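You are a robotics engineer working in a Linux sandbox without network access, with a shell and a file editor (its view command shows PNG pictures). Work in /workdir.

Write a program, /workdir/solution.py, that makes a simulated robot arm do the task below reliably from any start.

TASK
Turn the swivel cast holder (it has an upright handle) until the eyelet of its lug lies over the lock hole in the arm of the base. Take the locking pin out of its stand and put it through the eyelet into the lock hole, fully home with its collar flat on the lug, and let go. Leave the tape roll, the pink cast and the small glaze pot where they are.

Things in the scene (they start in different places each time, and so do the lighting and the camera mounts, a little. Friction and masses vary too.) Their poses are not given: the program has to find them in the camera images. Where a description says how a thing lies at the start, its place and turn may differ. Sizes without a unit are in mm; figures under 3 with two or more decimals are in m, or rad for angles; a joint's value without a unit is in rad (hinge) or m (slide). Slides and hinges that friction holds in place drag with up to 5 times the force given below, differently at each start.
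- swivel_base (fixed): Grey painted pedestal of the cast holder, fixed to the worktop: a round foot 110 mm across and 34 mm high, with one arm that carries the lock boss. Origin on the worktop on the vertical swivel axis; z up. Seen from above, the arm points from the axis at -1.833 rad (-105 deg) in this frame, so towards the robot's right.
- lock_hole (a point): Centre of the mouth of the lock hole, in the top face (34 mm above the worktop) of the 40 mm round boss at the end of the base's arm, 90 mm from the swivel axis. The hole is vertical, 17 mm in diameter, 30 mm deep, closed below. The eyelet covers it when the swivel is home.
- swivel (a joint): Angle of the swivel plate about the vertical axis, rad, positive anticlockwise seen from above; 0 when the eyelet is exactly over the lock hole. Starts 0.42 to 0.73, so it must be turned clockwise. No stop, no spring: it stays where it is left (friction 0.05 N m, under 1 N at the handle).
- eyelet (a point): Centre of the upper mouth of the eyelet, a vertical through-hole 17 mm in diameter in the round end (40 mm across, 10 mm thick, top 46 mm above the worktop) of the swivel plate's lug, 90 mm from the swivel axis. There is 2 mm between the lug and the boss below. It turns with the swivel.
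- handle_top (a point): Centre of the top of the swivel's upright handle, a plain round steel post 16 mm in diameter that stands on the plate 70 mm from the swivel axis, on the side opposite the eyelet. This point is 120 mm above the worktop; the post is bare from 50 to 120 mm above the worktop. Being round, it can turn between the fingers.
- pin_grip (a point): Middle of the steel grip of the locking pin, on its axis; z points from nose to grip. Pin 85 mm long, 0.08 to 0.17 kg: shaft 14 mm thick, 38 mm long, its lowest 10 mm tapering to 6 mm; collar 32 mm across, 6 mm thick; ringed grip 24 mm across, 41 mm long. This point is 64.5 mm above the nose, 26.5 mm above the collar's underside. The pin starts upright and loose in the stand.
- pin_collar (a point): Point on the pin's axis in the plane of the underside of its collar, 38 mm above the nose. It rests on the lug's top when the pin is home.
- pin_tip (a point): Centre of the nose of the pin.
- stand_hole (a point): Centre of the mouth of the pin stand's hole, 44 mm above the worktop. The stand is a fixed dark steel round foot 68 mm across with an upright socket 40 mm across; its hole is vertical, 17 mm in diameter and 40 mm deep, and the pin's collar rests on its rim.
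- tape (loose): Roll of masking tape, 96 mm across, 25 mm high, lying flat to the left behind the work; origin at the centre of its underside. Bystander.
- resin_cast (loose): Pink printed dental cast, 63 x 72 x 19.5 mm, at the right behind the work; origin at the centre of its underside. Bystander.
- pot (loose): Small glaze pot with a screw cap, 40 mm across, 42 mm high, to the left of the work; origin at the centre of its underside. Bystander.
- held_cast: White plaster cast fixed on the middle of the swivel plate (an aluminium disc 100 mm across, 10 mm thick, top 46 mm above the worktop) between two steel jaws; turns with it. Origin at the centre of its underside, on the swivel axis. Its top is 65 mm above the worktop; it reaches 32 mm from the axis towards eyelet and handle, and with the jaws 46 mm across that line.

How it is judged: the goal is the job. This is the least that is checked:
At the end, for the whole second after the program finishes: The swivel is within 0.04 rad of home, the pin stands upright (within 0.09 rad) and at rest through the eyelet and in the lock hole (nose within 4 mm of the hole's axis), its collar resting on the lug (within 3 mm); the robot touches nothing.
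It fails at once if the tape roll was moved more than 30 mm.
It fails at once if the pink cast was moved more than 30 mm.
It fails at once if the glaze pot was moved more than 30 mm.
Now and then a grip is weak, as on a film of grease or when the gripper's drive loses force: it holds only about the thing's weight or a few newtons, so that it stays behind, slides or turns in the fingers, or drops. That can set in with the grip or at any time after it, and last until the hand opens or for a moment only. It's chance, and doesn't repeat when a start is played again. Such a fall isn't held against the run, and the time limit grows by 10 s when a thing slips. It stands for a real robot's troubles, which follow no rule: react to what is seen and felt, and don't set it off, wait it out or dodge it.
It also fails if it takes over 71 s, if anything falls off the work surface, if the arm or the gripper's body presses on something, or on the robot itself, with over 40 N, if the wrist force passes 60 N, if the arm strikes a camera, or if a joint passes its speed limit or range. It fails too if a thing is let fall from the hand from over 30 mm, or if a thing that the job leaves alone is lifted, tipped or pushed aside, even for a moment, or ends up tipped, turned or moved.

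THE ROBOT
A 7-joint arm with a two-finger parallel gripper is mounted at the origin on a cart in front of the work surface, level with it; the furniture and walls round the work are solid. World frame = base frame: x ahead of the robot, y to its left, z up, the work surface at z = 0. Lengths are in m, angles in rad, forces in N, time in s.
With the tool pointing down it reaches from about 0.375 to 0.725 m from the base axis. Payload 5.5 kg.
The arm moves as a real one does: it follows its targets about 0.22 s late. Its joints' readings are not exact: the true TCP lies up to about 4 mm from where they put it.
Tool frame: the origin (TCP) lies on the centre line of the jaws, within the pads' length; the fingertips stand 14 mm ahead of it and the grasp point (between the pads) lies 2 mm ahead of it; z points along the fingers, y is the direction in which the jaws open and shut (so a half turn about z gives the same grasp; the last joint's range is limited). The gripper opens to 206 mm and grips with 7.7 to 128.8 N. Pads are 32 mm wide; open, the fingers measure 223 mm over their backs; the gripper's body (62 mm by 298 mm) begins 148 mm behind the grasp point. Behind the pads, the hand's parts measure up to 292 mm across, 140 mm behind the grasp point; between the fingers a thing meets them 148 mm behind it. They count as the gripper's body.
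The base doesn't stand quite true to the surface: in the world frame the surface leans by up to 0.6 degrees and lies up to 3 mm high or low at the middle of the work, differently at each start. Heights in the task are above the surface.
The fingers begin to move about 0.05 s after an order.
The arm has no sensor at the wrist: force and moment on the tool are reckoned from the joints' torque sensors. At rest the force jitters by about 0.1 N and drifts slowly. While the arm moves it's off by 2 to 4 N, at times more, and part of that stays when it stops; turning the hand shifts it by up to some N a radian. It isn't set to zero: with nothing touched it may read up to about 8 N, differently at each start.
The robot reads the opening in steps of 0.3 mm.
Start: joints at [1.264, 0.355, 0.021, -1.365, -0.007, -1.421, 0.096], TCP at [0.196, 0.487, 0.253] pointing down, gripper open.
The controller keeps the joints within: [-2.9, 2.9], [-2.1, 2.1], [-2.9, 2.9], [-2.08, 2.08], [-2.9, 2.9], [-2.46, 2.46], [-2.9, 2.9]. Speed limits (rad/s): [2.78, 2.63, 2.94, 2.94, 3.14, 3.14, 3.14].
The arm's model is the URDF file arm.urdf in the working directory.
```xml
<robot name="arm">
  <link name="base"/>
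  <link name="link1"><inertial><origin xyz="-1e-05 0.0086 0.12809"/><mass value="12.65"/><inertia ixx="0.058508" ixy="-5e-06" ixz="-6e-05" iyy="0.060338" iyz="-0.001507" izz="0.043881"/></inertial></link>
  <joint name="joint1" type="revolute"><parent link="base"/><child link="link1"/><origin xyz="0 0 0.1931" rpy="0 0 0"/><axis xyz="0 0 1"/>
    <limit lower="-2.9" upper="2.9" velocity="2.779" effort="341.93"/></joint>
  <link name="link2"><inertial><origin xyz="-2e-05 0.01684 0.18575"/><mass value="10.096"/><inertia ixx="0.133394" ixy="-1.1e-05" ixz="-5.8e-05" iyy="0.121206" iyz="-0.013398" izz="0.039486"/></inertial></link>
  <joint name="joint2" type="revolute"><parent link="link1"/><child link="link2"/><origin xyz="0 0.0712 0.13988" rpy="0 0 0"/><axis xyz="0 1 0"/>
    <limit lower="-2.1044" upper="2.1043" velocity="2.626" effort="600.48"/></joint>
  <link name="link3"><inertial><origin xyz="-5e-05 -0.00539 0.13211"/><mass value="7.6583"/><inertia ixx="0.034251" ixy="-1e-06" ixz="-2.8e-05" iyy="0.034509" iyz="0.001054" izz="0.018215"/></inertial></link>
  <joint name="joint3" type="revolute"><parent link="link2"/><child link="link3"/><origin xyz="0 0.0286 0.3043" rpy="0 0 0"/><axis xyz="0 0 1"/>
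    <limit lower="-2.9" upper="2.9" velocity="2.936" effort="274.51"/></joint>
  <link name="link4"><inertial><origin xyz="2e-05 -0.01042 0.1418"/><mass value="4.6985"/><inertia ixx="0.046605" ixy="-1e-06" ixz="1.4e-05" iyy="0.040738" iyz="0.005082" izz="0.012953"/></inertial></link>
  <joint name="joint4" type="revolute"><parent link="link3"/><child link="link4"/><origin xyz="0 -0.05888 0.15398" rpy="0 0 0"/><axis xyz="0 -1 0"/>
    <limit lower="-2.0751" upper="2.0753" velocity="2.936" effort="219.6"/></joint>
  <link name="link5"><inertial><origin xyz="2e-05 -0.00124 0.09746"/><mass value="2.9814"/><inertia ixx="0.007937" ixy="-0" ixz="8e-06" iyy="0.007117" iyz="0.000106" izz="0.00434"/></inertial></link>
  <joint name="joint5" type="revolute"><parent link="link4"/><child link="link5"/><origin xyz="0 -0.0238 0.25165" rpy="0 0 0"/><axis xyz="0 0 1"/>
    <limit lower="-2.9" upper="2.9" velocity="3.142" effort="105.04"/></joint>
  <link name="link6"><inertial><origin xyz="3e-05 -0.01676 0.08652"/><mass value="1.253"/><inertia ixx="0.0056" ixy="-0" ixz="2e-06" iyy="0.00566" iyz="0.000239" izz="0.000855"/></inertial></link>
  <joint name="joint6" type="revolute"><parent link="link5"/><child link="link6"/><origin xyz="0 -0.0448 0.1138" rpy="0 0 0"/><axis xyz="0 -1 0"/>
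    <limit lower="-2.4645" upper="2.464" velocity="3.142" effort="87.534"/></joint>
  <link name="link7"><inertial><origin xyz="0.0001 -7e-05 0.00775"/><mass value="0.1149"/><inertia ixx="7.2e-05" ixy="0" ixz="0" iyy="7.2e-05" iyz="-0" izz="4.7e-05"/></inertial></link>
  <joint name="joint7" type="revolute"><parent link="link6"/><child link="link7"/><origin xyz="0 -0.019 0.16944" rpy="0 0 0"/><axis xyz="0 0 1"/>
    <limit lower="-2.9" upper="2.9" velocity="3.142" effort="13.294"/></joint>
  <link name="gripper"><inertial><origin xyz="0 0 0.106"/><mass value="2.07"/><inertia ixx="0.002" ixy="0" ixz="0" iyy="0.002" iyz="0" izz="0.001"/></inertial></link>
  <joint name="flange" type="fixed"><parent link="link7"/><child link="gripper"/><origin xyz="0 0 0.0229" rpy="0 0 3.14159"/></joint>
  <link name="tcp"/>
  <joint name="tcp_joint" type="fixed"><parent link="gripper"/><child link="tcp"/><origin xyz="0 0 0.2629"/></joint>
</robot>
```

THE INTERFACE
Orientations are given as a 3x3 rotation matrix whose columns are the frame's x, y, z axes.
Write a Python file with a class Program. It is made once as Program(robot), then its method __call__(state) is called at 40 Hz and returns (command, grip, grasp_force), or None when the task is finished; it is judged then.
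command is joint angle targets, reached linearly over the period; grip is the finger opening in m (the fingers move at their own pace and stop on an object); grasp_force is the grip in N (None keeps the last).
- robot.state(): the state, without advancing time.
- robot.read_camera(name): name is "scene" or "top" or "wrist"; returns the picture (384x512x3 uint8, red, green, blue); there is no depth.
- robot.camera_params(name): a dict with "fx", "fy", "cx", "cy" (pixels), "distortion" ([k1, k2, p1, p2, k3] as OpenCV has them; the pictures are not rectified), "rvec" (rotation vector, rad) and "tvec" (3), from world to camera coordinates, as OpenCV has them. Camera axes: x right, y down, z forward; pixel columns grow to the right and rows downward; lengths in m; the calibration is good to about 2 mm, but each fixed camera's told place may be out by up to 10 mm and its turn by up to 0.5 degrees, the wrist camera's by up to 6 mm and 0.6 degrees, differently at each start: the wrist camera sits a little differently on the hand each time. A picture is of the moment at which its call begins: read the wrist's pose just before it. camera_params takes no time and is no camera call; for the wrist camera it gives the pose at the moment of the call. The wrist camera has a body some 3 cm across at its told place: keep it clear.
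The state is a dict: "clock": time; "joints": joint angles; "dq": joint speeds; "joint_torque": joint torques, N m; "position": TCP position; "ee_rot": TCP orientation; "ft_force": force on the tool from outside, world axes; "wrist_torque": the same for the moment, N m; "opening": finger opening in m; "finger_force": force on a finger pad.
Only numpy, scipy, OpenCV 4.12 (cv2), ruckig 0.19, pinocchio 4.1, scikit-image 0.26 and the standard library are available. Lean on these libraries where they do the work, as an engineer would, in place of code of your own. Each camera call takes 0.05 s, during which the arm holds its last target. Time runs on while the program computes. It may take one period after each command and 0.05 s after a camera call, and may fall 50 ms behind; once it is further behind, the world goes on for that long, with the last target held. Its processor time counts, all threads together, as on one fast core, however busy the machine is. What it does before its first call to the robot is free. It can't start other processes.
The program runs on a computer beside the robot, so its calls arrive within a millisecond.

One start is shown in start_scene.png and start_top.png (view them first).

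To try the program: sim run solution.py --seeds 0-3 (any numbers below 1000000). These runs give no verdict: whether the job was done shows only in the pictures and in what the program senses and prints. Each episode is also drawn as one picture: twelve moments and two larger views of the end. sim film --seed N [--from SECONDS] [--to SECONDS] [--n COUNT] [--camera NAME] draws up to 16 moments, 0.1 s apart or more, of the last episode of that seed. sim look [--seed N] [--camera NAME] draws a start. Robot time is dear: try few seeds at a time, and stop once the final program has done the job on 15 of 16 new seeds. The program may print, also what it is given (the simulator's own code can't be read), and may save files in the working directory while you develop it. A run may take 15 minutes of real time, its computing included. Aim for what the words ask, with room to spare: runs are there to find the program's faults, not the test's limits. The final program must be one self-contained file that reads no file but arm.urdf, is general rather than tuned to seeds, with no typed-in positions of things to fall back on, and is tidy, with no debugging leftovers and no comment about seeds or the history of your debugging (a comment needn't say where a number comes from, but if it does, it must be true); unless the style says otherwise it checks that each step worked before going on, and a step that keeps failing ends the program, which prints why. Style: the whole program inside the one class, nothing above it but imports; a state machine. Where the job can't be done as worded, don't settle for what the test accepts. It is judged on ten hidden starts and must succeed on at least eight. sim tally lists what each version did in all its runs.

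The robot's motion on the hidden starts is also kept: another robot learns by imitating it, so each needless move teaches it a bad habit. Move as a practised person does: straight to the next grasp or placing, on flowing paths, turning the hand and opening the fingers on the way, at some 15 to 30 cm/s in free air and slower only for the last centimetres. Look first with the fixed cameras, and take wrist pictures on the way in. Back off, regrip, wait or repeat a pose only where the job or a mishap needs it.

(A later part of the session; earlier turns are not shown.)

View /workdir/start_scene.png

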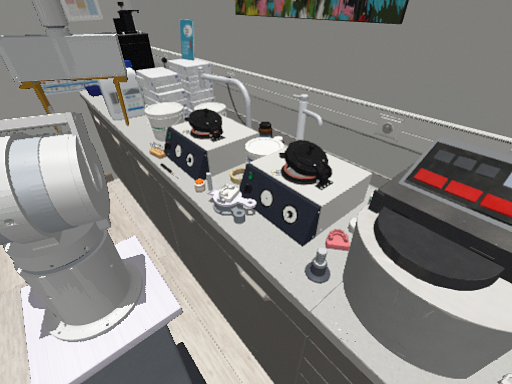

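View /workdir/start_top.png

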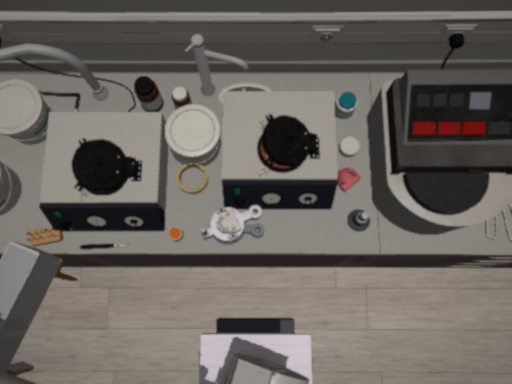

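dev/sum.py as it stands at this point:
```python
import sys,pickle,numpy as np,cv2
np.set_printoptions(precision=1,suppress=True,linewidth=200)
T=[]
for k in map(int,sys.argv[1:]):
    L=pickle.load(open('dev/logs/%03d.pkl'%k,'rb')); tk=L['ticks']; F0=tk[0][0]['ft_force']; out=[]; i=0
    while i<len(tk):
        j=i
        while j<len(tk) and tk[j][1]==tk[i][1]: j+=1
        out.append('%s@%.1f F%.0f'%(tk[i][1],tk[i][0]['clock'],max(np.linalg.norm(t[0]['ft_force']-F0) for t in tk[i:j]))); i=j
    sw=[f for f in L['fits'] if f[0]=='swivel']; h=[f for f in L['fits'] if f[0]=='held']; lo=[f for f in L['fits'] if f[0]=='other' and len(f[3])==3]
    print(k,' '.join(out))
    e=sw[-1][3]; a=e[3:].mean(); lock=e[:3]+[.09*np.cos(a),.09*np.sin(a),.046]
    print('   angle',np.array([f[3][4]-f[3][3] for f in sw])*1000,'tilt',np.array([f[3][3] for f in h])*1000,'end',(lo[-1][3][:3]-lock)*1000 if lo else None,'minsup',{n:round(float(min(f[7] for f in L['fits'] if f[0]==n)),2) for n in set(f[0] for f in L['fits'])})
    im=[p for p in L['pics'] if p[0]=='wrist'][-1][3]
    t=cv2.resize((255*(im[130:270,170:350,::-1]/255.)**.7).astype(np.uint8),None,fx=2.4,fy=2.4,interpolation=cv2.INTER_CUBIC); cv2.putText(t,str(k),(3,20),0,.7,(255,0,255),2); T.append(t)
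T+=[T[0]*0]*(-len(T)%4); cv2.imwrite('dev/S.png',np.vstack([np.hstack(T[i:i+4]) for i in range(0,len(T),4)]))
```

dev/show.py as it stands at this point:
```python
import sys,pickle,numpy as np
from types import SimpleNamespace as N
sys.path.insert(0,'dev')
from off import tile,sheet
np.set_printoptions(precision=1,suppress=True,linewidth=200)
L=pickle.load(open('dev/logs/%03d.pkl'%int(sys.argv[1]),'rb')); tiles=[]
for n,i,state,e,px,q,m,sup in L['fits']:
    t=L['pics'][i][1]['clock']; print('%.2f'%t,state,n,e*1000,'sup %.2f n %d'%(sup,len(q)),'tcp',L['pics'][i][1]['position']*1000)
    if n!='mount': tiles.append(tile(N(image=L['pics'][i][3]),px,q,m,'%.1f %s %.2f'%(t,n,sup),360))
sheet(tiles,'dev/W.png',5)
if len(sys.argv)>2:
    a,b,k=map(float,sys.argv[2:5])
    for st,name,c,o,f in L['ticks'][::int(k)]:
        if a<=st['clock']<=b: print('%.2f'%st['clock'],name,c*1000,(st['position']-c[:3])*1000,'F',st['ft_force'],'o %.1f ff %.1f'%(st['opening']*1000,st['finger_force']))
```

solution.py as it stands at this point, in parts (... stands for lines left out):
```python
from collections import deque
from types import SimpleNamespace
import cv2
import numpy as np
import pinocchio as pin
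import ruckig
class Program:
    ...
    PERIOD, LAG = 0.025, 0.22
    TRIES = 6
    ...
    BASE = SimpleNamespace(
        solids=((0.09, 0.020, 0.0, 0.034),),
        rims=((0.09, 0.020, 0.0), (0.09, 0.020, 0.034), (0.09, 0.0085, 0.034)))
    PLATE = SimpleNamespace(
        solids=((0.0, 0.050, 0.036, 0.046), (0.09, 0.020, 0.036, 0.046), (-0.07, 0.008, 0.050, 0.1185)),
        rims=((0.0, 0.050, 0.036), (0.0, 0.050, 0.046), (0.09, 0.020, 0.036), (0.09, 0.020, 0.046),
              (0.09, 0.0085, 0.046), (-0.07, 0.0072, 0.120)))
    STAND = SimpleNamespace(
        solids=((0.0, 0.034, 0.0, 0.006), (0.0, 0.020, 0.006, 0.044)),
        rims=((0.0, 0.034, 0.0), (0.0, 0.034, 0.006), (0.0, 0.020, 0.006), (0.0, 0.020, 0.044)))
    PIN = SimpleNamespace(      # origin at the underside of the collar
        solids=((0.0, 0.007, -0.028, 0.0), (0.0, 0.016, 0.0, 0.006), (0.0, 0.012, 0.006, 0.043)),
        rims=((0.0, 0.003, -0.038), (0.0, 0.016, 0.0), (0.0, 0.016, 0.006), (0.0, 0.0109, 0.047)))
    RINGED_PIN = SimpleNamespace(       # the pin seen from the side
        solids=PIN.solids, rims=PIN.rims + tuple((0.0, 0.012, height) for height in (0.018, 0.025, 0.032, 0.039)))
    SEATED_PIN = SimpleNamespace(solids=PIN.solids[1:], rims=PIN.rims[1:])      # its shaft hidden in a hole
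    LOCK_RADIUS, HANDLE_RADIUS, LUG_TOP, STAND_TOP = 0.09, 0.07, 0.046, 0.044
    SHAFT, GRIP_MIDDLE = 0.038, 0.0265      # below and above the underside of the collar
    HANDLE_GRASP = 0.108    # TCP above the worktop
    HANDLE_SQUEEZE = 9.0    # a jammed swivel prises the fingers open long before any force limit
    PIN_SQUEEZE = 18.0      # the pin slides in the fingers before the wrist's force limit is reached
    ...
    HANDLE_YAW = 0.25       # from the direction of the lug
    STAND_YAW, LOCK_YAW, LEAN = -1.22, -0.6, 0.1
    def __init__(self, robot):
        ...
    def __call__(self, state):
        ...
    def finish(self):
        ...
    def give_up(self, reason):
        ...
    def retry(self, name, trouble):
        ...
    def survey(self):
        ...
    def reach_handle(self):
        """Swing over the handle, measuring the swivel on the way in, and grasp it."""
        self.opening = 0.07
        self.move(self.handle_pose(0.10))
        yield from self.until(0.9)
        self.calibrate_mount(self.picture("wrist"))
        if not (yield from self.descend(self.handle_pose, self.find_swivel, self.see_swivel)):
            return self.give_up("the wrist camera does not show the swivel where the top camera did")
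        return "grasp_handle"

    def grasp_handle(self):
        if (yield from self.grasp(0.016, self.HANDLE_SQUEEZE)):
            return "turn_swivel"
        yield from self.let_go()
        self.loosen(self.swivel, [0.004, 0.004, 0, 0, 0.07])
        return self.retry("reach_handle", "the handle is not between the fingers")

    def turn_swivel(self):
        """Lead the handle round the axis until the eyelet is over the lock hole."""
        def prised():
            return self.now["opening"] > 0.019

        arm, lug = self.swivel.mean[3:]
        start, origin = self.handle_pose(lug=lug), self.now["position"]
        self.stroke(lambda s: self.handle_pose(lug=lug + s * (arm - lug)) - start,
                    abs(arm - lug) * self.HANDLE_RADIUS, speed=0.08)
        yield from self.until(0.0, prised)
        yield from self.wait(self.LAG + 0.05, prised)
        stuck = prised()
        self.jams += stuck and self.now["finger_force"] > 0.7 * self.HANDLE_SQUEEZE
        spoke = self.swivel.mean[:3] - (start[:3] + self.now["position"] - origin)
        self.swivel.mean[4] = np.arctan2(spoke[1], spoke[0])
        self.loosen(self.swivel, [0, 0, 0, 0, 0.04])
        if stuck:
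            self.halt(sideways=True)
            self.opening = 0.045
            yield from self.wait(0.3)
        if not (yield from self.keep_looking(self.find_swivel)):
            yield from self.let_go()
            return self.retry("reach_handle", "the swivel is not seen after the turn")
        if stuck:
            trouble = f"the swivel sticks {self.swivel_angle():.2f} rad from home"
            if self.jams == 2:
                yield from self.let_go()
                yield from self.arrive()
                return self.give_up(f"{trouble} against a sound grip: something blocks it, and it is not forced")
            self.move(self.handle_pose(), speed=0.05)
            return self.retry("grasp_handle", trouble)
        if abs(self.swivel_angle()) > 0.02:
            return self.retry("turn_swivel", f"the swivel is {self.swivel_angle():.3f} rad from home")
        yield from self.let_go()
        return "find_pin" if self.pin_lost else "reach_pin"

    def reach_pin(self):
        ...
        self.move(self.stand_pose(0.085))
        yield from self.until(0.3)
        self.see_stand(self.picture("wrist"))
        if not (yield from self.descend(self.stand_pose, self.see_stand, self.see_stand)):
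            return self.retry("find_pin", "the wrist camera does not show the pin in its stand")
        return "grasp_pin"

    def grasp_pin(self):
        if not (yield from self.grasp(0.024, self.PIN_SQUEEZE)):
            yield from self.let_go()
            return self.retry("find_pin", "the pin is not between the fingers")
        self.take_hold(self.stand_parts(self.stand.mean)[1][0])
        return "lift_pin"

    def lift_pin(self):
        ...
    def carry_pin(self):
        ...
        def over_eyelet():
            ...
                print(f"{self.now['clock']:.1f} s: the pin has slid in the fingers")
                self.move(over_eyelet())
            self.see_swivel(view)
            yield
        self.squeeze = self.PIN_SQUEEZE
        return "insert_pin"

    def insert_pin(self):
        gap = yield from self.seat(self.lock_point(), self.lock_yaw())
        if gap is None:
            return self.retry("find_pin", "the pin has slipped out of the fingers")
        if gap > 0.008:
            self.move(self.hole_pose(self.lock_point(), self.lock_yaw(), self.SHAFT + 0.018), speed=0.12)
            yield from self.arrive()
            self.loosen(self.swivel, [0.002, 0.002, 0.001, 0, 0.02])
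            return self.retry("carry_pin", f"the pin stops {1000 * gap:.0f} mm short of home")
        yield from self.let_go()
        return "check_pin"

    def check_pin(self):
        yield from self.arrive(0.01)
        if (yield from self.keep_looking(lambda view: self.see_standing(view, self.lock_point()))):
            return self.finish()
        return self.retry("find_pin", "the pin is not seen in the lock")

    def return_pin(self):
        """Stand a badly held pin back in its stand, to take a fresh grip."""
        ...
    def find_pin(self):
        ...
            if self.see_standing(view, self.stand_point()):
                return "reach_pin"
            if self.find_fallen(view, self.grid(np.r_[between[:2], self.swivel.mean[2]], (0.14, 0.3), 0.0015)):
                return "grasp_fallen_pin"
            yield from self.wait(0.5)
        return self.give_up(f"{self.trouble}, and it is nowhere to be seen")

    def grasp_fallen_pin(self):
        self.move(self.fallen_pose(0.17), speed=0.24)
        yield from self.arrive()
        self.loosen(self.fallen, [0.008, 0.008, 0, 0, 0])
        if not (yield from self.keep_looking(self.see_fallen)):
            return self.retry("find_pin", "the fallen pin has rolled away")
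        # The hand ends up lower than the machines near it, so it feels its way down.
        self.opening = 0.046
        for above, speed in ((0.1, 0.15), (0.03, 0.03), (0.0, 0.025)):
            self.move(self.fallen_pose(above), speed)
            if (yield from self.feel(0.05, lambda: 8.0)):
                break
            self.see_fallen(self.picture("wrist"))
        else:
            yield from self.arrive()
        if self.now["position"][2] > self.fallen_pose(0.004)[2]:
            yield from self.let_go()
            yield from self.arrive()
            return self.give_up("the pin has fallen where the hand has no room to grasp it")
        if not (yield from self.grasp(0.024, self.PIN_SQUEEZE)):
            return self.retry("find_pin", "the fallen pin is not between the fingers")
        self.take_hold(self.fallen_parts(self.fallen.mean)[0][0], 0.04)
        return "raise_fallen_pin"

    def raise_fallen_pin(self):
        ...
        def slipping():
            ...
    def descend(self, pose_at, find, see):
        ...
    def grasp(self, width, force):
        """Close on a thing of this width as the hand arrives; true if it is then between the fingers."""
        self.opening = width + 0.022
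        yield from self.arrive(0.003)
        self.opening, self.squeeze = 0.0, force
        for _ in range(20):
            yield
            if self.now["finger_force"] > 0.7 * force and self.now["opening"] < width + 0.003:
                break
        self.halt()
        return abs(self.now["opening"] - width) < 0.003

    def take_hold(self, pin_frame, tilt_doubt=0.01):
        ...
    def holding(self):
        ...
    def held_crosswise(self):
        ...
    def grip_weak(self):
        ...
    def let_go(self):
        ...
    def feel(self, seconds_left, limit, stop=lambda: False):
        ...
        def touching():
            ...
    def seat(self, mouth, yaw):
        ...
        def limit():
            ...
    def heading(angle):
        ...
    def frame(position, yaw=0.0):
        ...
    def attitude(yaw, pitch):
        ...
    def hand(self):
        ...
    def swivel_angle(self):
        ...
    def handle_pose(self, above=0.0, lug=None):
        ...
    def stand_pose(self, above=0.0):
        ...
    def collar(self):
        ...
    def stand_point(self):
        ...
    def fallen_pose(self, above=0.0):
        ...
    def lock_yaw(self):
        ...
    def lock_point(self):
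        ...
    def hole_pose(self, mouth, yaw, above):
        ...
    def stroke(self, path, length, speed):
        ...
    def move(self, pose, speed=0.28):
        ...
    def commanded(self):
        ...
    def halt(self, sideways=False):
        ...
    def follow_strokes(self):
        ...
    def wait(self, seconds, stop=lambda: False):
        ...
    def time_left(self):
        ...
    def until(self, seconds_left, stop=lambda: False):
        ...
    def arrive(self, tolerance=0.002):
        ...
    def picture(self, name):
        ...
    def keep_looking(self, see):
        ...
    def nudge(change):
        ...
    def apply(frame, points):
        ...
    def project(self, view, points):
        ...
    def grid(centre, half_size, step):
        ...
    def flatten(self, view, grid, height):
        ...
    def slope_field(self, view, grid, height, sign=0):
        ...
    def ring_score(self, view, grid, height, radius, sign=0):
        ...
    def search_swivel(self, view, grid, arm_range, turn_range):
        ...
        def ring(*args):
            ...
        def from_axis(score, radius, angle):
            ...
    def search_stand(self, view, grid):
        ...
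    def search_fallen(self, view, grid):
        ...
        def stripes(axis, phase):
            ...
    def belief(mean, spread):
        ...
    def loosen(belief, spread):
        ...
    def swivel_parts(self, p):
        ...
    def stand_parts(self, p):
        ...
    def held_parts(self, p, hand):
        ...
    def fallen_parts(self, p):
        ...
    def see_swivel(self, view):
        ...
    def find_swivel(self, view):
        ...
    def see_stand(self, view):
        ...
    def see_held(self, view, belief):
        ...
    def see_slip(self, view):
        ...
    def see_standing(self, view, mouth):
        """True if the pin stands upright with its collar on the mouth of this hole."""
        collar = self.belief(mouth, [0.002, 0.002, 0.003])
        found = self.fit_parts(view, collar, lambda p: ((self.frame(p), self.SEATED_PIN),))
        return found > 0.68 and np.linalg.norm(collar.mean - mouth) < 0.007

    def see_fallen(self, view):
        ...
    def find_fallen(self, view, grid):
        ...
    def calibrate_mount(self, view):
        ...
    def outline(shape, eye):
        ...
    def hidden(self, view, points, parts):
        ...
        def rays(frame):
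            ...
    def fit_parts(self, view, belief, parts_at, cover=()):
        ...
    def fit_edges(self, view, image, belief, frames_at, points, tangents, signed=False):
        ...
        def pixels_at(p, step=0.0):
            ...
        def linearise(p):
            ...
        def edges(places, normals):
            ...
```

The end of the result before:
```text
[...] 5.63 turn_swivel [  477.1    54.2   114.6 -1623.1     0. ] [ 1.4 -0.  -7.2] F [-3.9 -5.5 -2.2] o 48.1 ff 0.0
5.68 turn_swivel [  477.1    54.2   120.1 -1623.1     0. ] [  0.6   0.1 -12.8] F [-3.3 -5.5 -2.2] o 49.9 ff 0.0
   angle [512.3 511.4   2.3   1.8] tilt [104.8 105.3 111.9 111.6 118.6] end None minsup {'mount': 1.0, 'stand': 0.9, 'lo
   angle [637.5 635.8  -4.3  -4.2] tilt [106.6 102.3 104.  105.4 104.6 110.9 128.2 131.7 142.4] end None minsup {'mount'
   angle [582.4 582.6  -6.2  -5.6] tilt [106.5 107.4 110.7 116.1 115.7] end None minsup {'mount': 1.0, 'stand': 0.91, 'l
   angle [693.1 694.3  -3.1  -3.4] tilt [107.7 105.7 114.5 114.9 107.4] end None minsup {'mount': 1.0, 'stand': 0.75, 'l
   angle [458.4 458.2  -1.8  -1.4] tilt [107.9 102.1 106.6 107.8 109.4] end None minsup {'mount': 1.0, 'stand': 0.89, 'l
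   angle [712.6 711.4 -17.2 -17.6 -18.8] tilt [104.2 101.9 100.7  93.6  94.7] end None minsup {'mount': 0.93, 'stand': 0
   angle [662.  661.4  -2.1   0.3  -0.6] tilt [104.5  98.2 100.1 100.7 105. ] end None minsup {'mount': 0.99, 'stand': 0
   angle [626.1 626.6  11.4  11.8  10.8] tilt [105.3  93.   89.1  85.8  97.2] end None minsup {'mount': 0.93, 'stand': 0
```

```bash
cd /workdir && python - <<'E'
s=open('solution.py').read()
def rep(a,b):
    global s
    assert s.count(a)==1,(s.count(a),a)
    s=s.replace(a,b)
rep("""    def grasp_handle(self):
        if (yield from self.grasp(0.016, self.HANDLE_SQUEEZE)):
            return "turn_swivel"
        yield from self.let_go()
        self.loosen(self.swivel, [0.004, 0.004, 0, 0, 0.07])
        return self.retry("reach_handle", "the handle is not between the fingers")
""","""    def grasp_handle(self):
        \"\"\"Close on the handle and measure the angle afresh, as the fingers draw the handle to their middle.\"\"\"
        if not (yield from self.grasp(0.016, self.HANDLE_SQUEEZE)):
            yield from self.let_go()
            self.loosen(self.swivel, [0.004, 0.004, 0, 0, 0.07])
            return self.retry("reach_handle", "the handle is not between the fingers")
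        self.halt(sideways=True)
        self.loosen(self.swivel, [0, 0, 0, 0, 0.015])
        self.see_swivel(self.picture("wrist"))
        return "turn_swivel"
""")
rep("Swing over the handle, measuring the swivel on the way in, and grasp it.","Swing over the handle and come down round it, measuring the swivel on the way in.")
rep("abs(self.swivel_angle()) > 0.02:","abs(self.swivel_angle()) > 0.025:")
rep("""        self.opening = 0.046
        for above, speed in ((0.1, 0.15), (0.03, 0.03), (0.0, 0.025)):
""","""        self.opening = 0.036
        for above, speed in ((0.1, 0.15), (0.03, 0.012), (0.0, 0.012)):
""")
rep("""        self.opening = width + 0.022
""","""        self.opening = min(self.opening, width + 0.022)
""")
rep("""    def grasp_fallen_pin(self):
""","""    def grasp_fallen_pin(self):
        \"\"\"Pick the lying pin up across its grip.\"\"\"
""")
rep("""    def grasp_pin(self):
""","""    def grasp_pin(self):
        \"\"\"Close on the grip of the standing pin.\"\"\"
""")
rep("""    def insert_pin(self):
""","""    def insert_pin(self):
        \"\"\"Lower the pin through the eyelet, and let go once its collar is felt on the lug.\"\"\"
""")
rep("""    def check_pin(self):
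""","""    def check_pin(self):
        \"\"\"See from above that the pin stands in the lock.\"\"\"
""".replace("See from above that","See, with the hand clear of it, that"))
open('solution.py','w').write(s)
E
cat > dev/slide.py <<'E'
    def carry_pin(self):
        if not hasattr(self,'t0'):
            self.t0=1; self.held.mean[2]-=.011
        return (yield from super().carry_pin())
E
python dev/mk.py dev/slide.py; sim run dev/run.py --seeds 212-213; python dev/sum.py 26 27
```

```text
seed 212: ran (14.32 s, 0.39 s of it while the program computed)
  peaks (forces smoothed over 0.04 s; joint_speed as a share of its limit): {'wrist_N': 18.82, 'joint_speed': 0.28}
  printed:
    9.5 s: the pin has slid in the fingers
    Done: the swivel is home and locked.
    log dev/logs/026.pkl
seed 213: ran (15.27 s, 0.27 s of it while the program computed)
  peaks (forces smoothed over 0.04 s; joint_speed as a share of its limit): {'wrist_N': 19.33, 'joint_speed': 0.28}
  printed:
    10.0 s: the pin has slid in the fingers
    Done: the swivel is home and locked.
    log dev/logs/027.pkl
seed 212 drawn, picture: /workdir/pics/film_36_212.png
seed 213 drawn, picture: /workdir/pics/film_36_213.png
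2 run
26 survey@0.0 F0 reach_handle@0.5 F7 grasp_handle@3.2 F7 turn_swivel@4.0 F23 reach_pin@5.5 F9 grasp_pin@7.4 F9 lift_pin@8.2 F14 carry_pin@8.8 F11 insert_pin@10.0 F15 check_pin@12.6 F7
   angle [550.5 550.9 537.6 -22.4 -22.8 -22.2] tilt [105.7  96.6 101.6 101.  104.8] end [ 1.9 -0.9  0.7] minsup {'other': 0.71, 'swivel': 0.46, 'stand': 0.65, 'mount': 0.98, 'held': 0.23}
27 survey@0.0 F0 reach_handle@0.4 F10 grasp_handle@2.9 F10 turn_swivel@3.6 F23 reach_pin@5.2 F10 grasp_pin@7.4 F9 lift_pin@8.2 F15 carry_pin@8.8 F11 insert_pin@10.5 F8 check_pin@13.6 F8
   angle [542.8 541.3 535.1  -5.   -5.2  -7.5] tilt [104.7  96.5 101.9  93.5  87.7] end [ 1.4 -0.7  0.1] minsup {'other': 0.77, 'swivel': 0.65, 'stand': 0.93, 'mount': 0.98, 'held': 0.22}
```

```bash
cd /workdir && python dev/show.py 26 3.5 5.4 2 | cut -c1-150 | grep -v -e other -e held -e stand
```

View /workdir/dev/W.png

```text
0.00 survey mount [ 1.8 -5.3 -2.1  4.6  1.2  2.5] sup 0.98 n 112 tcp [195.4 486.9 252.1]
1.87 reach_handle mount [ 2.4 -5.3 -2.   4.9 -0.1  3.8] sup 1.00 n 112 tcp [323.1 270.1 230.4]
2.82 reach_handle swivel [  456.5   -13.7    -0.1 -1895.5 -1345. ] sup 0.77 n 393 tcp [438.7  68.6 207.8]
3.19 reach_handle swivel [  456.3   -12.7    -0.1 -1894.5 -1343.7] sup 0.74 n 394 tcp [445.9  58.  172.5]
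3.97 grasp_handle swivel [  456.1   -12.1    -0.2 -1892.6 -1355. ] sup 0.71 n 368 tcp [441.3  55.3 108.9]
5.02 turn_swivel swivel [  455.5   -11.8    -0.4 -1891.6 -1913.9] sup 0.62 n 300 tcp [478.6  53.9 107.1]
9.52 carry_pin swivel [  455.4   -11.8    -0.4 -1891.5 -1914.3] sup 0.46 n 69 tcp [ 434.9 -174.8  125.6]
9.94 carry_pin swivel [  455.3   -10.2    -0.2 -1891.  -1913.2] sup 0.70 n 205 tcp [ 427.9 -103.6  123.9]
3.54 grasp_handle [  440.5    55.5   108.1 -1093.7     0. ] [ 0.3 -0.6 17.8] F [-3.  -7.4 -0.6] o 38.9 ff 0.0
3.59 grasp_handle [  440.5    55.5   107.9 -1093.7     0. ] [ 0.6 -0.  13.2] F [-2.  -5.3  0. ] o 38.3 ff 0.0
3.64 grasp_handle [  440.5    55.5   107.9 -1093.7     0. ] [0.4 0.2 9. ] F [-1.6 -5.2 -1.8] o 38.0 ff 0.0
3.69 grasp_handle [  440.5    55.5   107.9 -1093.7     0. ] [-0.1  0.1  5.5] F [-1.4 -5.4 -1.8] o 38.0 ff 0.0
3.74 grasp_handle [  440.5    55.5   107.9 -1093.7     0. ] [-0.6 -0.1  3.2] F [-1.4 -4.6 -2.3] o 38.0 ff 0.0
3.79 grasp_handle [  440.5    55.5   107.9 -1093.7     0. ] [-0.6 -0.3  1.9] F [-1.8 -5.2 -2.1] o 38.0 ff 0.0
3.84 grasp_handle [  440.5    55.5   107.9 -1093.7     0. ] [-0.3 -0.4  1.3] F [-2.6 -5.9 -1.5] o 36.2 ff 0.0
3.89 grasp_handle [  440.5    55.5   107.9 -1093.7     0. ] [ 0.2 -0.3  1.1] F [-2.9 -5.5 -1. ] o 27.5 ff 0.0
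3.94 grasp_handle [  440.5    55.5   107.9 -1093.7     0. ] [ 0.6 -0.2  1.1] F [-2.5 -5.9 -0.6] o 16.4 ff 0.1
4.04 turn_swivel [  441.4    55.3   108.9 -1095.5     0. ] [-0.1 -0.  -0.1] F [-3.7 -6.4  8.4] o 15.8 ff 8.3
4.09 turn_swivel [  442.2    55.5   108.9 -1108.      0. ] [-1.  -0.2 -0.1] F [-4.  -6.2 10.3] o 15.8 ff 9.0
4.14 turn_swivel [  444.5    55.9   108.9 -1140.7     0. ] [-3.2 -0.6 -0.1] F [-4.  -6.2 10.3] o 15.8 ff 9.0
4.19 turn_swivel [  447.9    56.4   108.9 -1190.7     0. ] [-6.7 -1.1 -0.1] F [-4.1 -6.  12.9] o 15.8 ff 9.0
4.24 turn_swivel [  451.9    56.8   108.9 -1247.4     0. ] [-10.6  -1.4  -0.4] F [ -3.7 -11.6  17.7] o 15.8 ff 9.0
4.29 turn_swivel [  455.9    56.9   108.9 -1304.6     0. ] [-13.9  -1.1  -0.9] F [ -3.6 -15.6  16. ] o 15.8 ff 9.0
4.34 turn_swivel [  459.9    56.8   108.9 -1361.7     0. ] [-15.7  -0.3  -1.3] F [ -3.6 -16.4  15.7] o 15.8 ff 9.0
4.39 turn_swivel [  463.9    56.5   108.9 -1418.8     0. ] [-17.2   0.5  -1.4] F [ -5.3 -15.5  15.5] o 15.8 ff 9.0
4.44 turn_swivel [  467.8    55.9   108.9 -1476.      0. ] [-18.1   1.3  -1.3] F [ -6.8 -12.   11.3] o 15.8 ff 9.0
4.49 turn_swivel [  471.7    55.2   108.9 -1532.8     0. ] [-18.3   2.3  -1.3] F [ -7.4 -12.   10.8] o 15.8 ff 9.0
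4.54 turn_swivel [  475.2    54.3   108.9 -1583.1     0. ] [-17.9   3.2  -1.3] F [ -9.8 -13.1  15.4] o 15.8 ff 9.0
4.59 turn_swivel [  477.4    53.6   108.9 -1616.4     0. ] [-16.2   3.7  -1.3] F [ -9.4 -12.   13.5] o 15.8 ff 9.0
4.64 turn_swivel [  478.3    53.4   108.9 -1629.3     0. ] [-13.2   3.6  -1.4] F [ -8.6 -13.1  14.9] o 15.8 ff 9.0
4.69 turn_swivel [  478.4    53.3   108.9 -1631.3     0. ] [-9.6  3.1 -1.4] F [ -6.8 -10.9  16. ] o 15.8 ff 9.0
4.74 turn_swivel [  478.4    53.3   108.9 -1631.3     0. ] [-6.1  2.3 -1.5] F [-7.9 -9.6 15.2] o 15.8 ff 9.0
4.79 turn_swivel [  478.4    53.3   108.9 -1631.3     0. ] [-3.4  1.6 -1.6] F [-8.9 -9.1 13.9] o 15.8 ff 9.0
4.84 turn_swivel [  478.4    53.3   108.9 -1631.3     0. ] [-1.5  1.1 -1.7] F [-8.3 -8.6 16.5] o 15.8 ff 9.0
4.89 turn_swivel [  478.4    53.3   108.9 -1631.3     0. ] [-0.4  0.8 -1.7] F [-7.5 -9.9 15.7] o 15.8 ff 9.0
4.94 turn_swivel [  478.4    53.3   108.9 -1631.3     0. ] [ 0.   0.6 -1.8] F [ -7.5 -10.5  15.5] o 15.8 ff 9.0
4.99 turn_swivel [  478.4    53.3   108.9 -1631.3     0. ] [ 0.2  0.6 -1.8] F [ -7.7 -10.7  12.5] o 15.8 ff 9.0
5.09 turn_swivel [  478.4    53.3   108.9 -1631.3     0. ] [ 0.2  0.6 -1.8] F [ -8.6 -11.3  10.4] o 15.8 ff 9.0
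5.14 turn_swivel [  478.4    53.3   108.9 -1631.3     0. ] [ 0.2  0.9 -1.9] F [-6.6 -5.3 -2.5] o 17.6 ff 0.0
5.19 turn_swivel [  478.4    53.3   109.  -1631.3     0. ] [ 0.1  1.6 -2.2] F [-4.9 -5.1 -1.8] o 26.0 ff 0.0
5.24 turn_swivel [  478.4    53.3   109.9 -1631.3     0. ] [-0.4  1.9 -3.2] F [-5.5 -5.2 -1.2] o 37.4 ff 0.0
5.29 turn_swivel [  478.4    53.3   112.3 -1631.3     0. ] [-0.7  1.9 -5.4] F [-5.5 -5.5 -1.7] o 46.0 ff 0.0
5.34 turn_swivel [  478.4    53.3   116.8 -1631.3     0. ] [-0.6  1.7 -9.4] F [-4.7 -4.8 -1.5] o 49.3 ff 0.0
5.39 turn_swivel [  478.4    53.3   123.3 -1631.3     0. ] [ -0.5   1.3 -15.2] F [-4.4 -4.9 -2.3] o 50.2 ff 0.0
```

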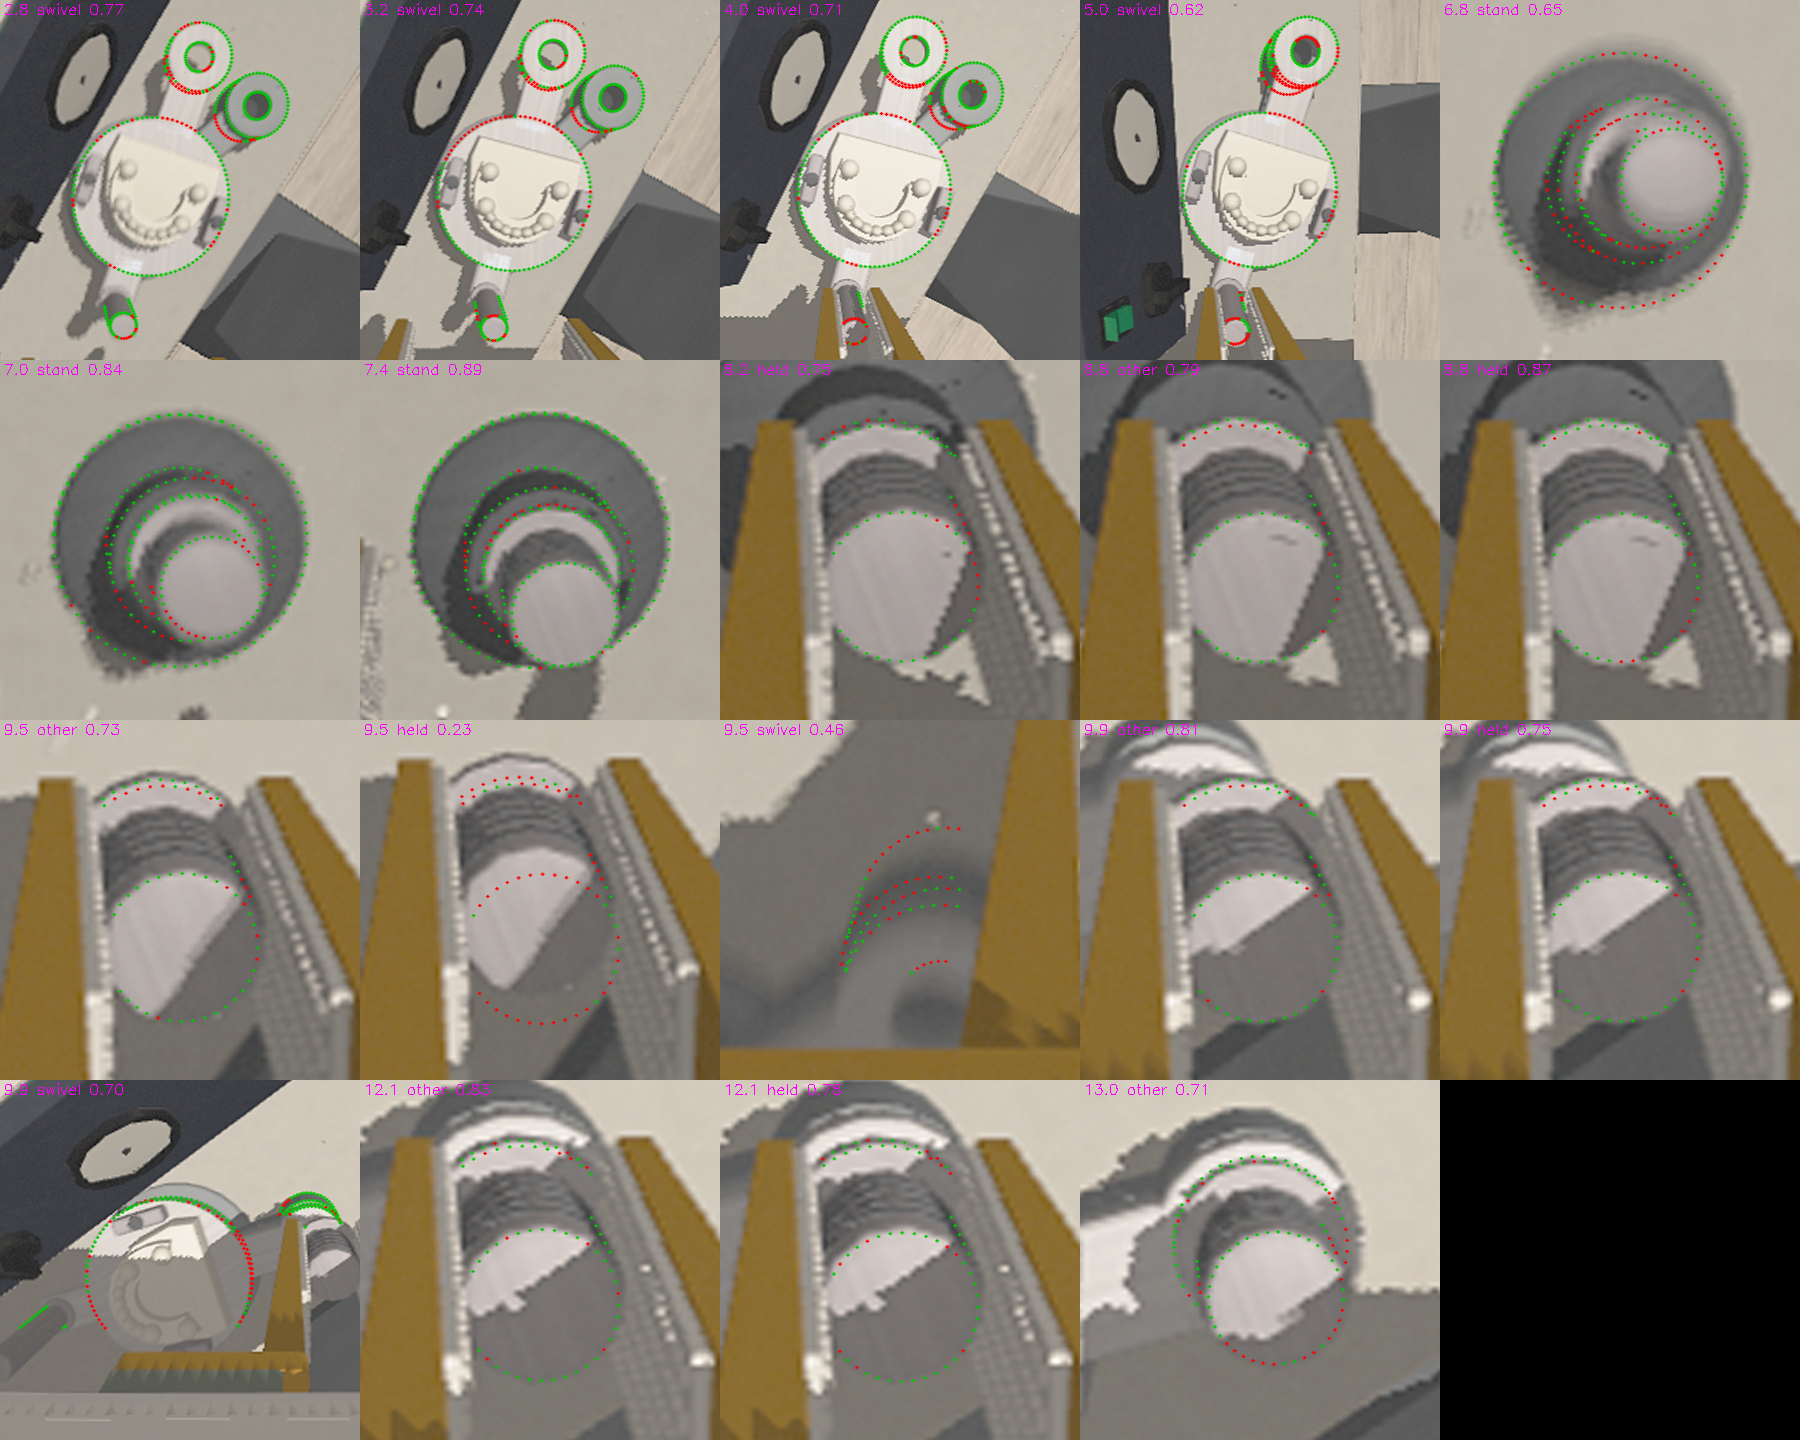

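```bash
cd /workdir && sed -i 's/return found > 0.68 and/return found > 0.62 and/' solution.py && sed -n 1,345p solution.py; awk 'length>120' solution.py; python -m pyflakes solution.py 2>&1 | head
```

```text
from collections import deque
from types import SimpleNamespace

import cv2
import numpy as np
import pinocchio as pin
import ruckig


class Program:
    """Turns the swivel home and locks it with the pin.

    A state machine: each state is a generator that yields once per control period and returns the
    name of the next state. A hand pose is (x, y, z, yaw, pitch), with pitch 0 pointing down.
    """

    PERIOD, LAG = 0.025, 0.22
    TRIES = 6

    # Parts in their own frames. Solids are upright cylinders (x, radius, bottom, top);
    # rims are the circles that show as edges (x, radius, height).
    BASE = SimpleNamespace(
        solids=((0.09, 0.020, 0.0, 0.034),),
        rims=((0.09, 0.020, 0.0), (0.09, 0.020, 0.034), (0.09, 0.0085, 0.034)))
    PLATE = SimpleNamespace(
        solids=((0.0, 0.050, 0.036, 0.046), (0.09, 0.020, 0.036, 0.046), (-0.07, 0.008, 0.050, 0.1185)),
        rims=((0.0, 0.050, 0.036), (0.0, 0.050, 0.046), (0.09, 0.020, 0.036), (0.09, 0.020, 0.046),
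              (0.09, 0.0085, 0.046), (-0.07, 0.0072, 0.120)))
    STAND = SimpleNamespace(
        solids=((0.0, 0.034, 0.0, 0.006), (0.0, 0.020, 0.006, 0.044)),
        rims=((0.0, 0.034, 0.0), (0.0, 0.034, 0.006), (0.0, 0.020, 0.006), (0.0, 0.020, 0.044)))
    PIN = SimpleNamespace(      # origin at the underside of the collar
        solids=((0.0, 0.007, -0.028, 0.0), (0.0, 0.016, 0.0, 0.006), (0.0, 0.012, 0.006, 0.043)),
        rims=((0.0, 0.003, -0.038), (0.0, 0.016, 0.0), (0.0, 0.016, 0.006), (0.0, 0.0109, 0.047)))
    RINGED_PIN = SimpleNamespace(       # the pin seen from the side
        solids=PIN.solids, rims=PIN.rims + tuple((0.0, 0.012, height) for height in (0.018, 0.025, 0.032, 0.039)))
    SEATED_PIN = SimpleNamespace(solids=PIN.solids[1:], rims=PIN.rims[1:])      # its shaft hidden in a hole
    LOCK_RADIUS, HANDLE_RADIUS, LUG_TOP, STAND_TOP = 0.09, 0.07, 0.046, 0.044
    SHAFT, GRIP_MIDDLE = 0.038, 0.0265      # below and above the underside of the collar

    HANDLE_GRASP = 0.108    # TCP above the worktop
    HANDLE_SQUEEZE = 9.0    # a jammed swivel prises the fingers open long before any force limit
    PIN_SQUEEZE = 18.0      # the pin slides in the fingers before the wrist's force limit is reached
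    # These angles keep the hand's long body clear of the machines beside and behind the work.
    HANDLE_YAW = 0.25       # from the direction of the lug
    STAND_YAW, LOCK_YAW, LEAN = -1.22, -0.6, 0.1

    def __init__(self, robot):
        cv2.setNumThreads(1)
        self.robot = robot
        self.model = pin.buildModelFromUrdf("arm.urdf")
        self.data = self.model.createData()
        self.tcp = self.model.getFrameId("tcp")
        self.states = {state.__name__: state for state in (
            self.survey, self.reach_handle, self.grasp_handle, self.turn_swivel, self.reach_pin, self.grasp_pin,
            self.lift_pin, self.carry_pin, self.insert_pin, self.check_pin, self.return_pin,
            self.find_pin, self.grasp_fallen_pin, self.raise_fallen_pin)}
        self.visits = dict.fromkeys(self.states, 0)
        self.trouble, self.jams, self.pin_lost = "", 0, False
        self.running = self.survey()

        self.now = robot.state()
        self.joints = self.now["joints"].copy()
        rotation = self.now["ee_rot"]
        self.goal = np.r_[self.now["position"], np.arctan2(rotation[1, 0], rotation[0, 0]), 0.0]
        self.strokes, self.lift_forces = [], deque(maxlen=30)
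        self.opening, self.squeeze = self.now["opening"], 15.0

        self.mount = self.belief(np.zeros(6), [0.003] * 3 + [0.005] * 3)
        self.swivel = None      # axis x, y, z, direction of the base's arm, direction of the lug
        self.stand = None       # axis x, y, z, the pin's offset x, y in the hole
        self.held = None        # middle of the pin's grip x, y, z in the tool frame, its tilt in the jaws
        self.fallen = None      # middle of the lying pin's grip x, y, z, direction and rise of its nose

    def __call__(self, state):
        self.now = state
        self.lift_forces.append(state["ft_force"][2])
        while True:
            try:
                next(self.running)
                break
            except StopIteration as finished:
                name = finished.value
            if name is None:
                return None
            self.visits[name] += 1
            if self.visits[name] > self.TRIES:
                return self.give_up(f"{name} keeps failing: {self.trouble}")
            self.running = self.states[name]()
        self.follow_strokes()
        return self.joints, self.opening, self.squeeze

    def finish(self):
        print("Done: the swivel is home and locked.")

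    def give_up(self, reason):
        print("Stopped:", reason)

    def retry(self, name, trouble):
        self.trouble = trouble
        print(f"{self.now['clock']:.1f} s: {trouble}; going to {name}")
        return name

    # ---------------------------------------------------------------- states

    def survey(self):
        """Find the swivel and the stand roughly with the top camera."""
        self.calibrate_mount(self.picture("wrist"))
        view = self.picture("top")
        reach = self.grid(np.array([0.55, 0.0, 0.0]), (0.25, 0.55), 0.0025)
        swivel = self.search_swivel(view, reach, (-2.2, -1.45), (0.38, 0.78))
        stand = self.search_stand(view, reach)
        yield
        if swivel is None or stand is None:
            return self.retry("survey", "the top camera does not show both the swivel and the stand")
        self.swivel = self.belief(swivel, [0.012, 0.012, 0.003, 0.05, 0.07])
        self.stand = self.belief(stand, [0.012, 0.012, 0.004, 0.0005, 0.0005])
        return "reach_handle"

    def reach_handle(self):
        """Swing over the handle and come down round it, measuring the swivel on the way in."""
        self.opening = 0.07
        self.move(self.handle_pose(0.10))
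        yield from self.until(0.9)
        self.calibrate_mount(self.picture("wrist"))
        if not (yield from self.descend(self.handle_pose, self.find_swivel, self.see_swivel)):
            return self.give_up("the wrist camera does not show the swivel where the top camera did")
        return "grasp_handle"

    def grasp_handle(self):
        """Close on the handle and measure the angle afresh, as the fingers draw the handle to their middle."""
        if not (yield from self.grasp(0.016, self.HANDLE_SQUEEZE)):
            yield from self.let_go()
            self.loosen(self.swivel, [0.004, 0.004, 0, 0, 0.07])
            return self.retry("reach_handle", "the handle is not between the fingers")
        self.halt(sideways=True)
        self.loosen(self.swivel, [0, 0, 0, 0, 0.015])
        self.see_swivel(self.picture("wrist"))
        return "turn_swivel"

    def turn_swivel(self):
        """Lead the handle round the axis until the eyelet is over the lock hole."""
        def prised():
            return self.now["opening"] > 0.019

        arm, lug = self.swivel.mean[3:]
        start, origin = self.handle_pose(lug=lug), self.now["position"]
        self.stroke(lambda s: self.handle_pose(lug=lug + s * (arm - lug)) - start,
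                    abs(arm - lug) * self.HANDLE_RADIUS, speed=0.08)
        yield from self.until(0.0, prised)
        yield from self.wait(self.LAG + 0.05, prised)
        stuck = prised()
        self.jams += stuck and self.now["finger_force"] > 0.7 * self.HANDLE_SQUEEZE
        spoke = self.swivel.mean[:3] - (start[:3] + self.now["position"] - origin)
        self.swivel.mean[4] = np.arctan2(spoke[1], spoke[0])
        self.loosen(self.swivel, [0, 0, 0, 0, 0.04])
        if stuck:
            self.halt(sideways=True)
            self.opening = 0.045
            yield from self.wait(0.3)
        if not (yield from self.keep_looking(self.find_swivel)):
            yield from self.let_go()
            return self.retry("reach_handle", "the swivel is not seen after the turn")
        if stuck:
            trouble = f"the swivel sticks {self.swivel_angle():.2f} rad from home"
            if self.jams == 2:
                yield from self.let_go()
                yield from self.arrive()
                return self.give_up(f"{trouble} against a sound grip: something blocks it, and it is not forced")
            self.move(self.handle_pose(), speed=0.05)
            return self.retry("grasp_handle", trouble)
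        if abs(self.swivel_angle()) > 0.025:
            return self.retry("turn_swivel", f"the swivel is {self.swivel_angle():.3f} rad from home")
        yield from self.let_go()
        return "find_pin" if self.pin_lost else "reach_pin"

    def reach_pin(self):
        """Pass over to the stand and come down round the pin, measuring it on the way in."""
        self.opening = 0.065
        self.move(self.stand_pose(0.085))
        yield from self.until(0.3)
        self.see_stand(self.picture("wrist"))
        if not (yield from self.descend(self.stand_pose, self.see_stand, self.see_stand)):
            return self.retry("find_pin", "the wrist camera does not show the pin in its stand")
        return "grasp_pin"

    def grasp_pin(self):
        """Close on the grip of the standing pin."""
        if not (yield from self.grasp(0.024, self.PIN_SQUEEZE)):
            yield from self.let_go()
            return self.retry("find_pin", "the pin is not between the fingers")
        self.take_hold(self.stand_parts(self.stand.mean)[1][0])
        return "lift_pin"

    def lift_pin(self):
        """Draw the pin out of the stand, feeling and looking whether it comes along."""
        start = self.now["position"][2]
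        self.move(self.goal + [0, 0, self.SHAFT + 0.022, 0, 0], speed=0.12)
        yield from self.until(0.0, lambda: self.grip_weak() or self.now["position"][2] > start + 0.02)
        if self.grip_weak() or self.see_slip(self.picture("wrist")):
            self.halt()
            return self.retry("return_pin", "the pin slips as it is lifted")
        return "carry_pin"

    def carry_pin(self):
        """Bring the nose over the eyelet, keeping an eye on the pin and on the swivel."""
        def over_eyelet():
            return self.hole_pose(self.lock_point(), self.lock_yaw(), self.SHAFT + 0.018)

        self.move(over_eyelet())
        for seconds_left in (0.3, 0.05):
            while self.time_left() > seconds_left and self.holding():
                if self.grip_weak():
                    self.squeeze = 4 * self.PIN_SQUEEZE
                yield
            if not self.holding():
                return self.retry("find_pin", "the pin has dropped")
            view = self.picture("wrist")
            if self.see_slip(view):
                print(f"{self.now['clock']:.1f} s: the pin has slid in the fingers")
                self.move(over_eyelet())
            self.see_swivel(view)
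            yield
        self.squeeze = self.PIN_SQUEEZE
        return "insert_pin"

    def insert_pin(self):
        """Lower the pin through the eyelet, and let go once its collar is felt on the lug."""
        gap = yield from self.seat(self.lock_point(), self.lock_yaw())
        if gap is None:
            return self.retry("find_pin", "the pin has slipped out of the fingers")
        if gap > 0.008:
            self.move(self.hole_pose(self.lock_point(), self.lock_yaw(), self.SHAFT + 0.018), speed=0.12)
            yield from self.arrive()
            self.loosen(self.swivel, [0.002, 0.002, 0.001, 0, 0.02])
            return self.retry("carry_pin", f"the pin stops {1000 * gap:.0f} mm short of home")
        yield from self.let_go()
        return "check_pin"

    def check_pin(self):
        """See, with the hand clear of it, that the pin stands in the lock."""
        yield from self.arrive(0.01)
        if (yield from self.keep_looking(lambda view: self.see_standing(view, self.lock_point()))):
            return self.finish()
        return self.retry("find_pin", "the pin is not seen in the lock")

    def return_pin(self):
        """Stand a badly held pin back in its stand, to take a fresh grip."""
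        yield from self.arrive(0.003)
        if self.holding():
            self.see_slip(self.picture("wrist"))
            gap = yield from self.seat(self.stand_point(), self.STAND_YAW)
            if gap is not None and gap > 0.02:
                return self.give_up("the pin does not go back into its stand")
        self.held, self.opening = None, 0.05
        yield from self.wait(0.25)
        self.loosen(self.stand, [0, 0, 0, 0.001, 0.001])
        if not (yield from self.keep_looking(self.see_stand)):
            return self.retry("find_pin", "the pin is not back in its stand")
        self.move(self.stand_pose(), speed=0.12)
        return "grasp_pin"

    def find_pin(self):
        """Look down on the work after a mishap, and take the job up from where things are."""
        self.held, self.opening, self.pin_lost = None, 0.06, True
        yield from self.wait(0.15)
        self.move(np.r_[self.goal[:2], 0.2, self.goal[3:]], speed=0.2)
        yield from self.until(0.3)
        if self.goal[4] > 0.5:
            self.move(np.r_[self.goal[:4], 0.0], speed=0.13)
            yield from self.until(0.3)
        between = (self.lock_point() + self.stand_point()) / 2
        self.move(np.r_[between[0] - 0.02, between[1] + 0.03, 0.23, -0.3, 0.0])
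        yield from self.arrive()
        view = self.picture("wrist")
        if self.see_standing(view, self.lock_point()):
            return self.finish()
        self.loosen(self.swivel, [0.002, 0.002, 0.001, 0, 0.08])
        if self.find_swivel(view) and abs(self.swivel_angle()) > 0.04:
            return self.retry("reach_handle", "the swivel has been knocked from home")
        for _ in range(4):
            view = self.picture("wrist")
            if self.see_standing(view, self.stand_point()):
                return "reach_pin"
            if self.find_fallen(view, self.grid(np.r_[between[:2], self.swivel.mean[2]], (0.14, 0.3), 0.0015)):
                return "grasp_fallen_pin"
            yield from self.wait(0.5)
        return self.give_up(f"{self.trouble}, and it is nowhere to be seen")

    def grasp_fallen_pin(self):
        """Pick the lying pin up across its grip."""
        self.move(self.fallen_pose(0.17), speed=0.24)
        yield from self.arrive()
        self.loosen(self.fallen, [0.008, 0.008, 0, 0, 0])
        if not (yield from self.keep_looking(self.see_fallen)):
            return self.retry("find_pin", "the fallen pin has rolled away")
        # The hand ends up lower than the machines near it, so it feels its way down.
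        self.opening = 0.036
        for above, speed in ((0.1, 0.15), (0.03, 0.012), (0.0, 0.012)):
            self.move(self.fallen_pose(above), speed)
            if (yield from self.feel(0.05, lambda: 8.0)):
                break
            self.see_fallen(self.picture("wrist"))
        else:
            yield from self.arrive()
        if self.now["position"][2] > self.fallen_pose(0.004)[2]:
            yield from self.let_go()
            yield from self.arrive()
            return self.give_up("the pin has fallen where the hand has no room to grasp it")
        if not (yield from self.grasp(0.024, self.PIN_SQUEEZE)):
            return self.retry("find_pin", "the fallen pin is not between the fingers")
        self.take_hold(self.fallen_parts(self.fallen.mean)[0][0], 0.04)
        return "raise_fallen_pin"

    def raise_fallen_pin(self):
        """Lift the pin clear, then tip the hand over above the lock until the pin hangs nose down."""
        def slipping():
            return self.grip_weak() or not self.holding()

        self.move(np.r_[self.goal[:2], 0.2, self.goal[3:]], speed=0.2)
        yield from self.until(0.3, slipping)
        if slipping() and self.now["position"][2] < 0.03:
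            return self.retry("find_pin", "the fallen pin slips as it is lifted")
        self.move(np.r_[self.lock_point()[:2], 0.22, self.lock_yaw(), 0.0], speed=0.24)
        yield from self.until(0.3)
        self.move(self.hole_pose(self.lock_point(), self.lock_yaw(), self.SHAFT + 0.05), speed=0.13)
        yield from self.arrive()
        if not self.holding():
            return self.retry("find_pin", "the pin has dropped")
        self.loosen(self.held, [0.002, 0, 0.001, 0.05])
        self.loosen(self.swivel, [0.003, 0.003, 0.003, 0.005, 0.005])
        yield from self.keep_looking(self.see_swivel)
        return "carry_pin"

    # ---------------------------------------------------------------- actions shared by the states

    def descend(self, pose_at, find, see):
        """Curve down to pose_at(0), passing the top of the thing only once the wrist camera has found it."""
        yield from self.until(0.3)
        self.move(pose_at(0.045), speed=0.12)
        yield from self.until(0.45)
        if not (yield from self.keep_looking(find)):
            return False
        self.move(pose_at(0.045), speed=0.1)
        self.move(pose_at(0.0), speed=0.1)
```

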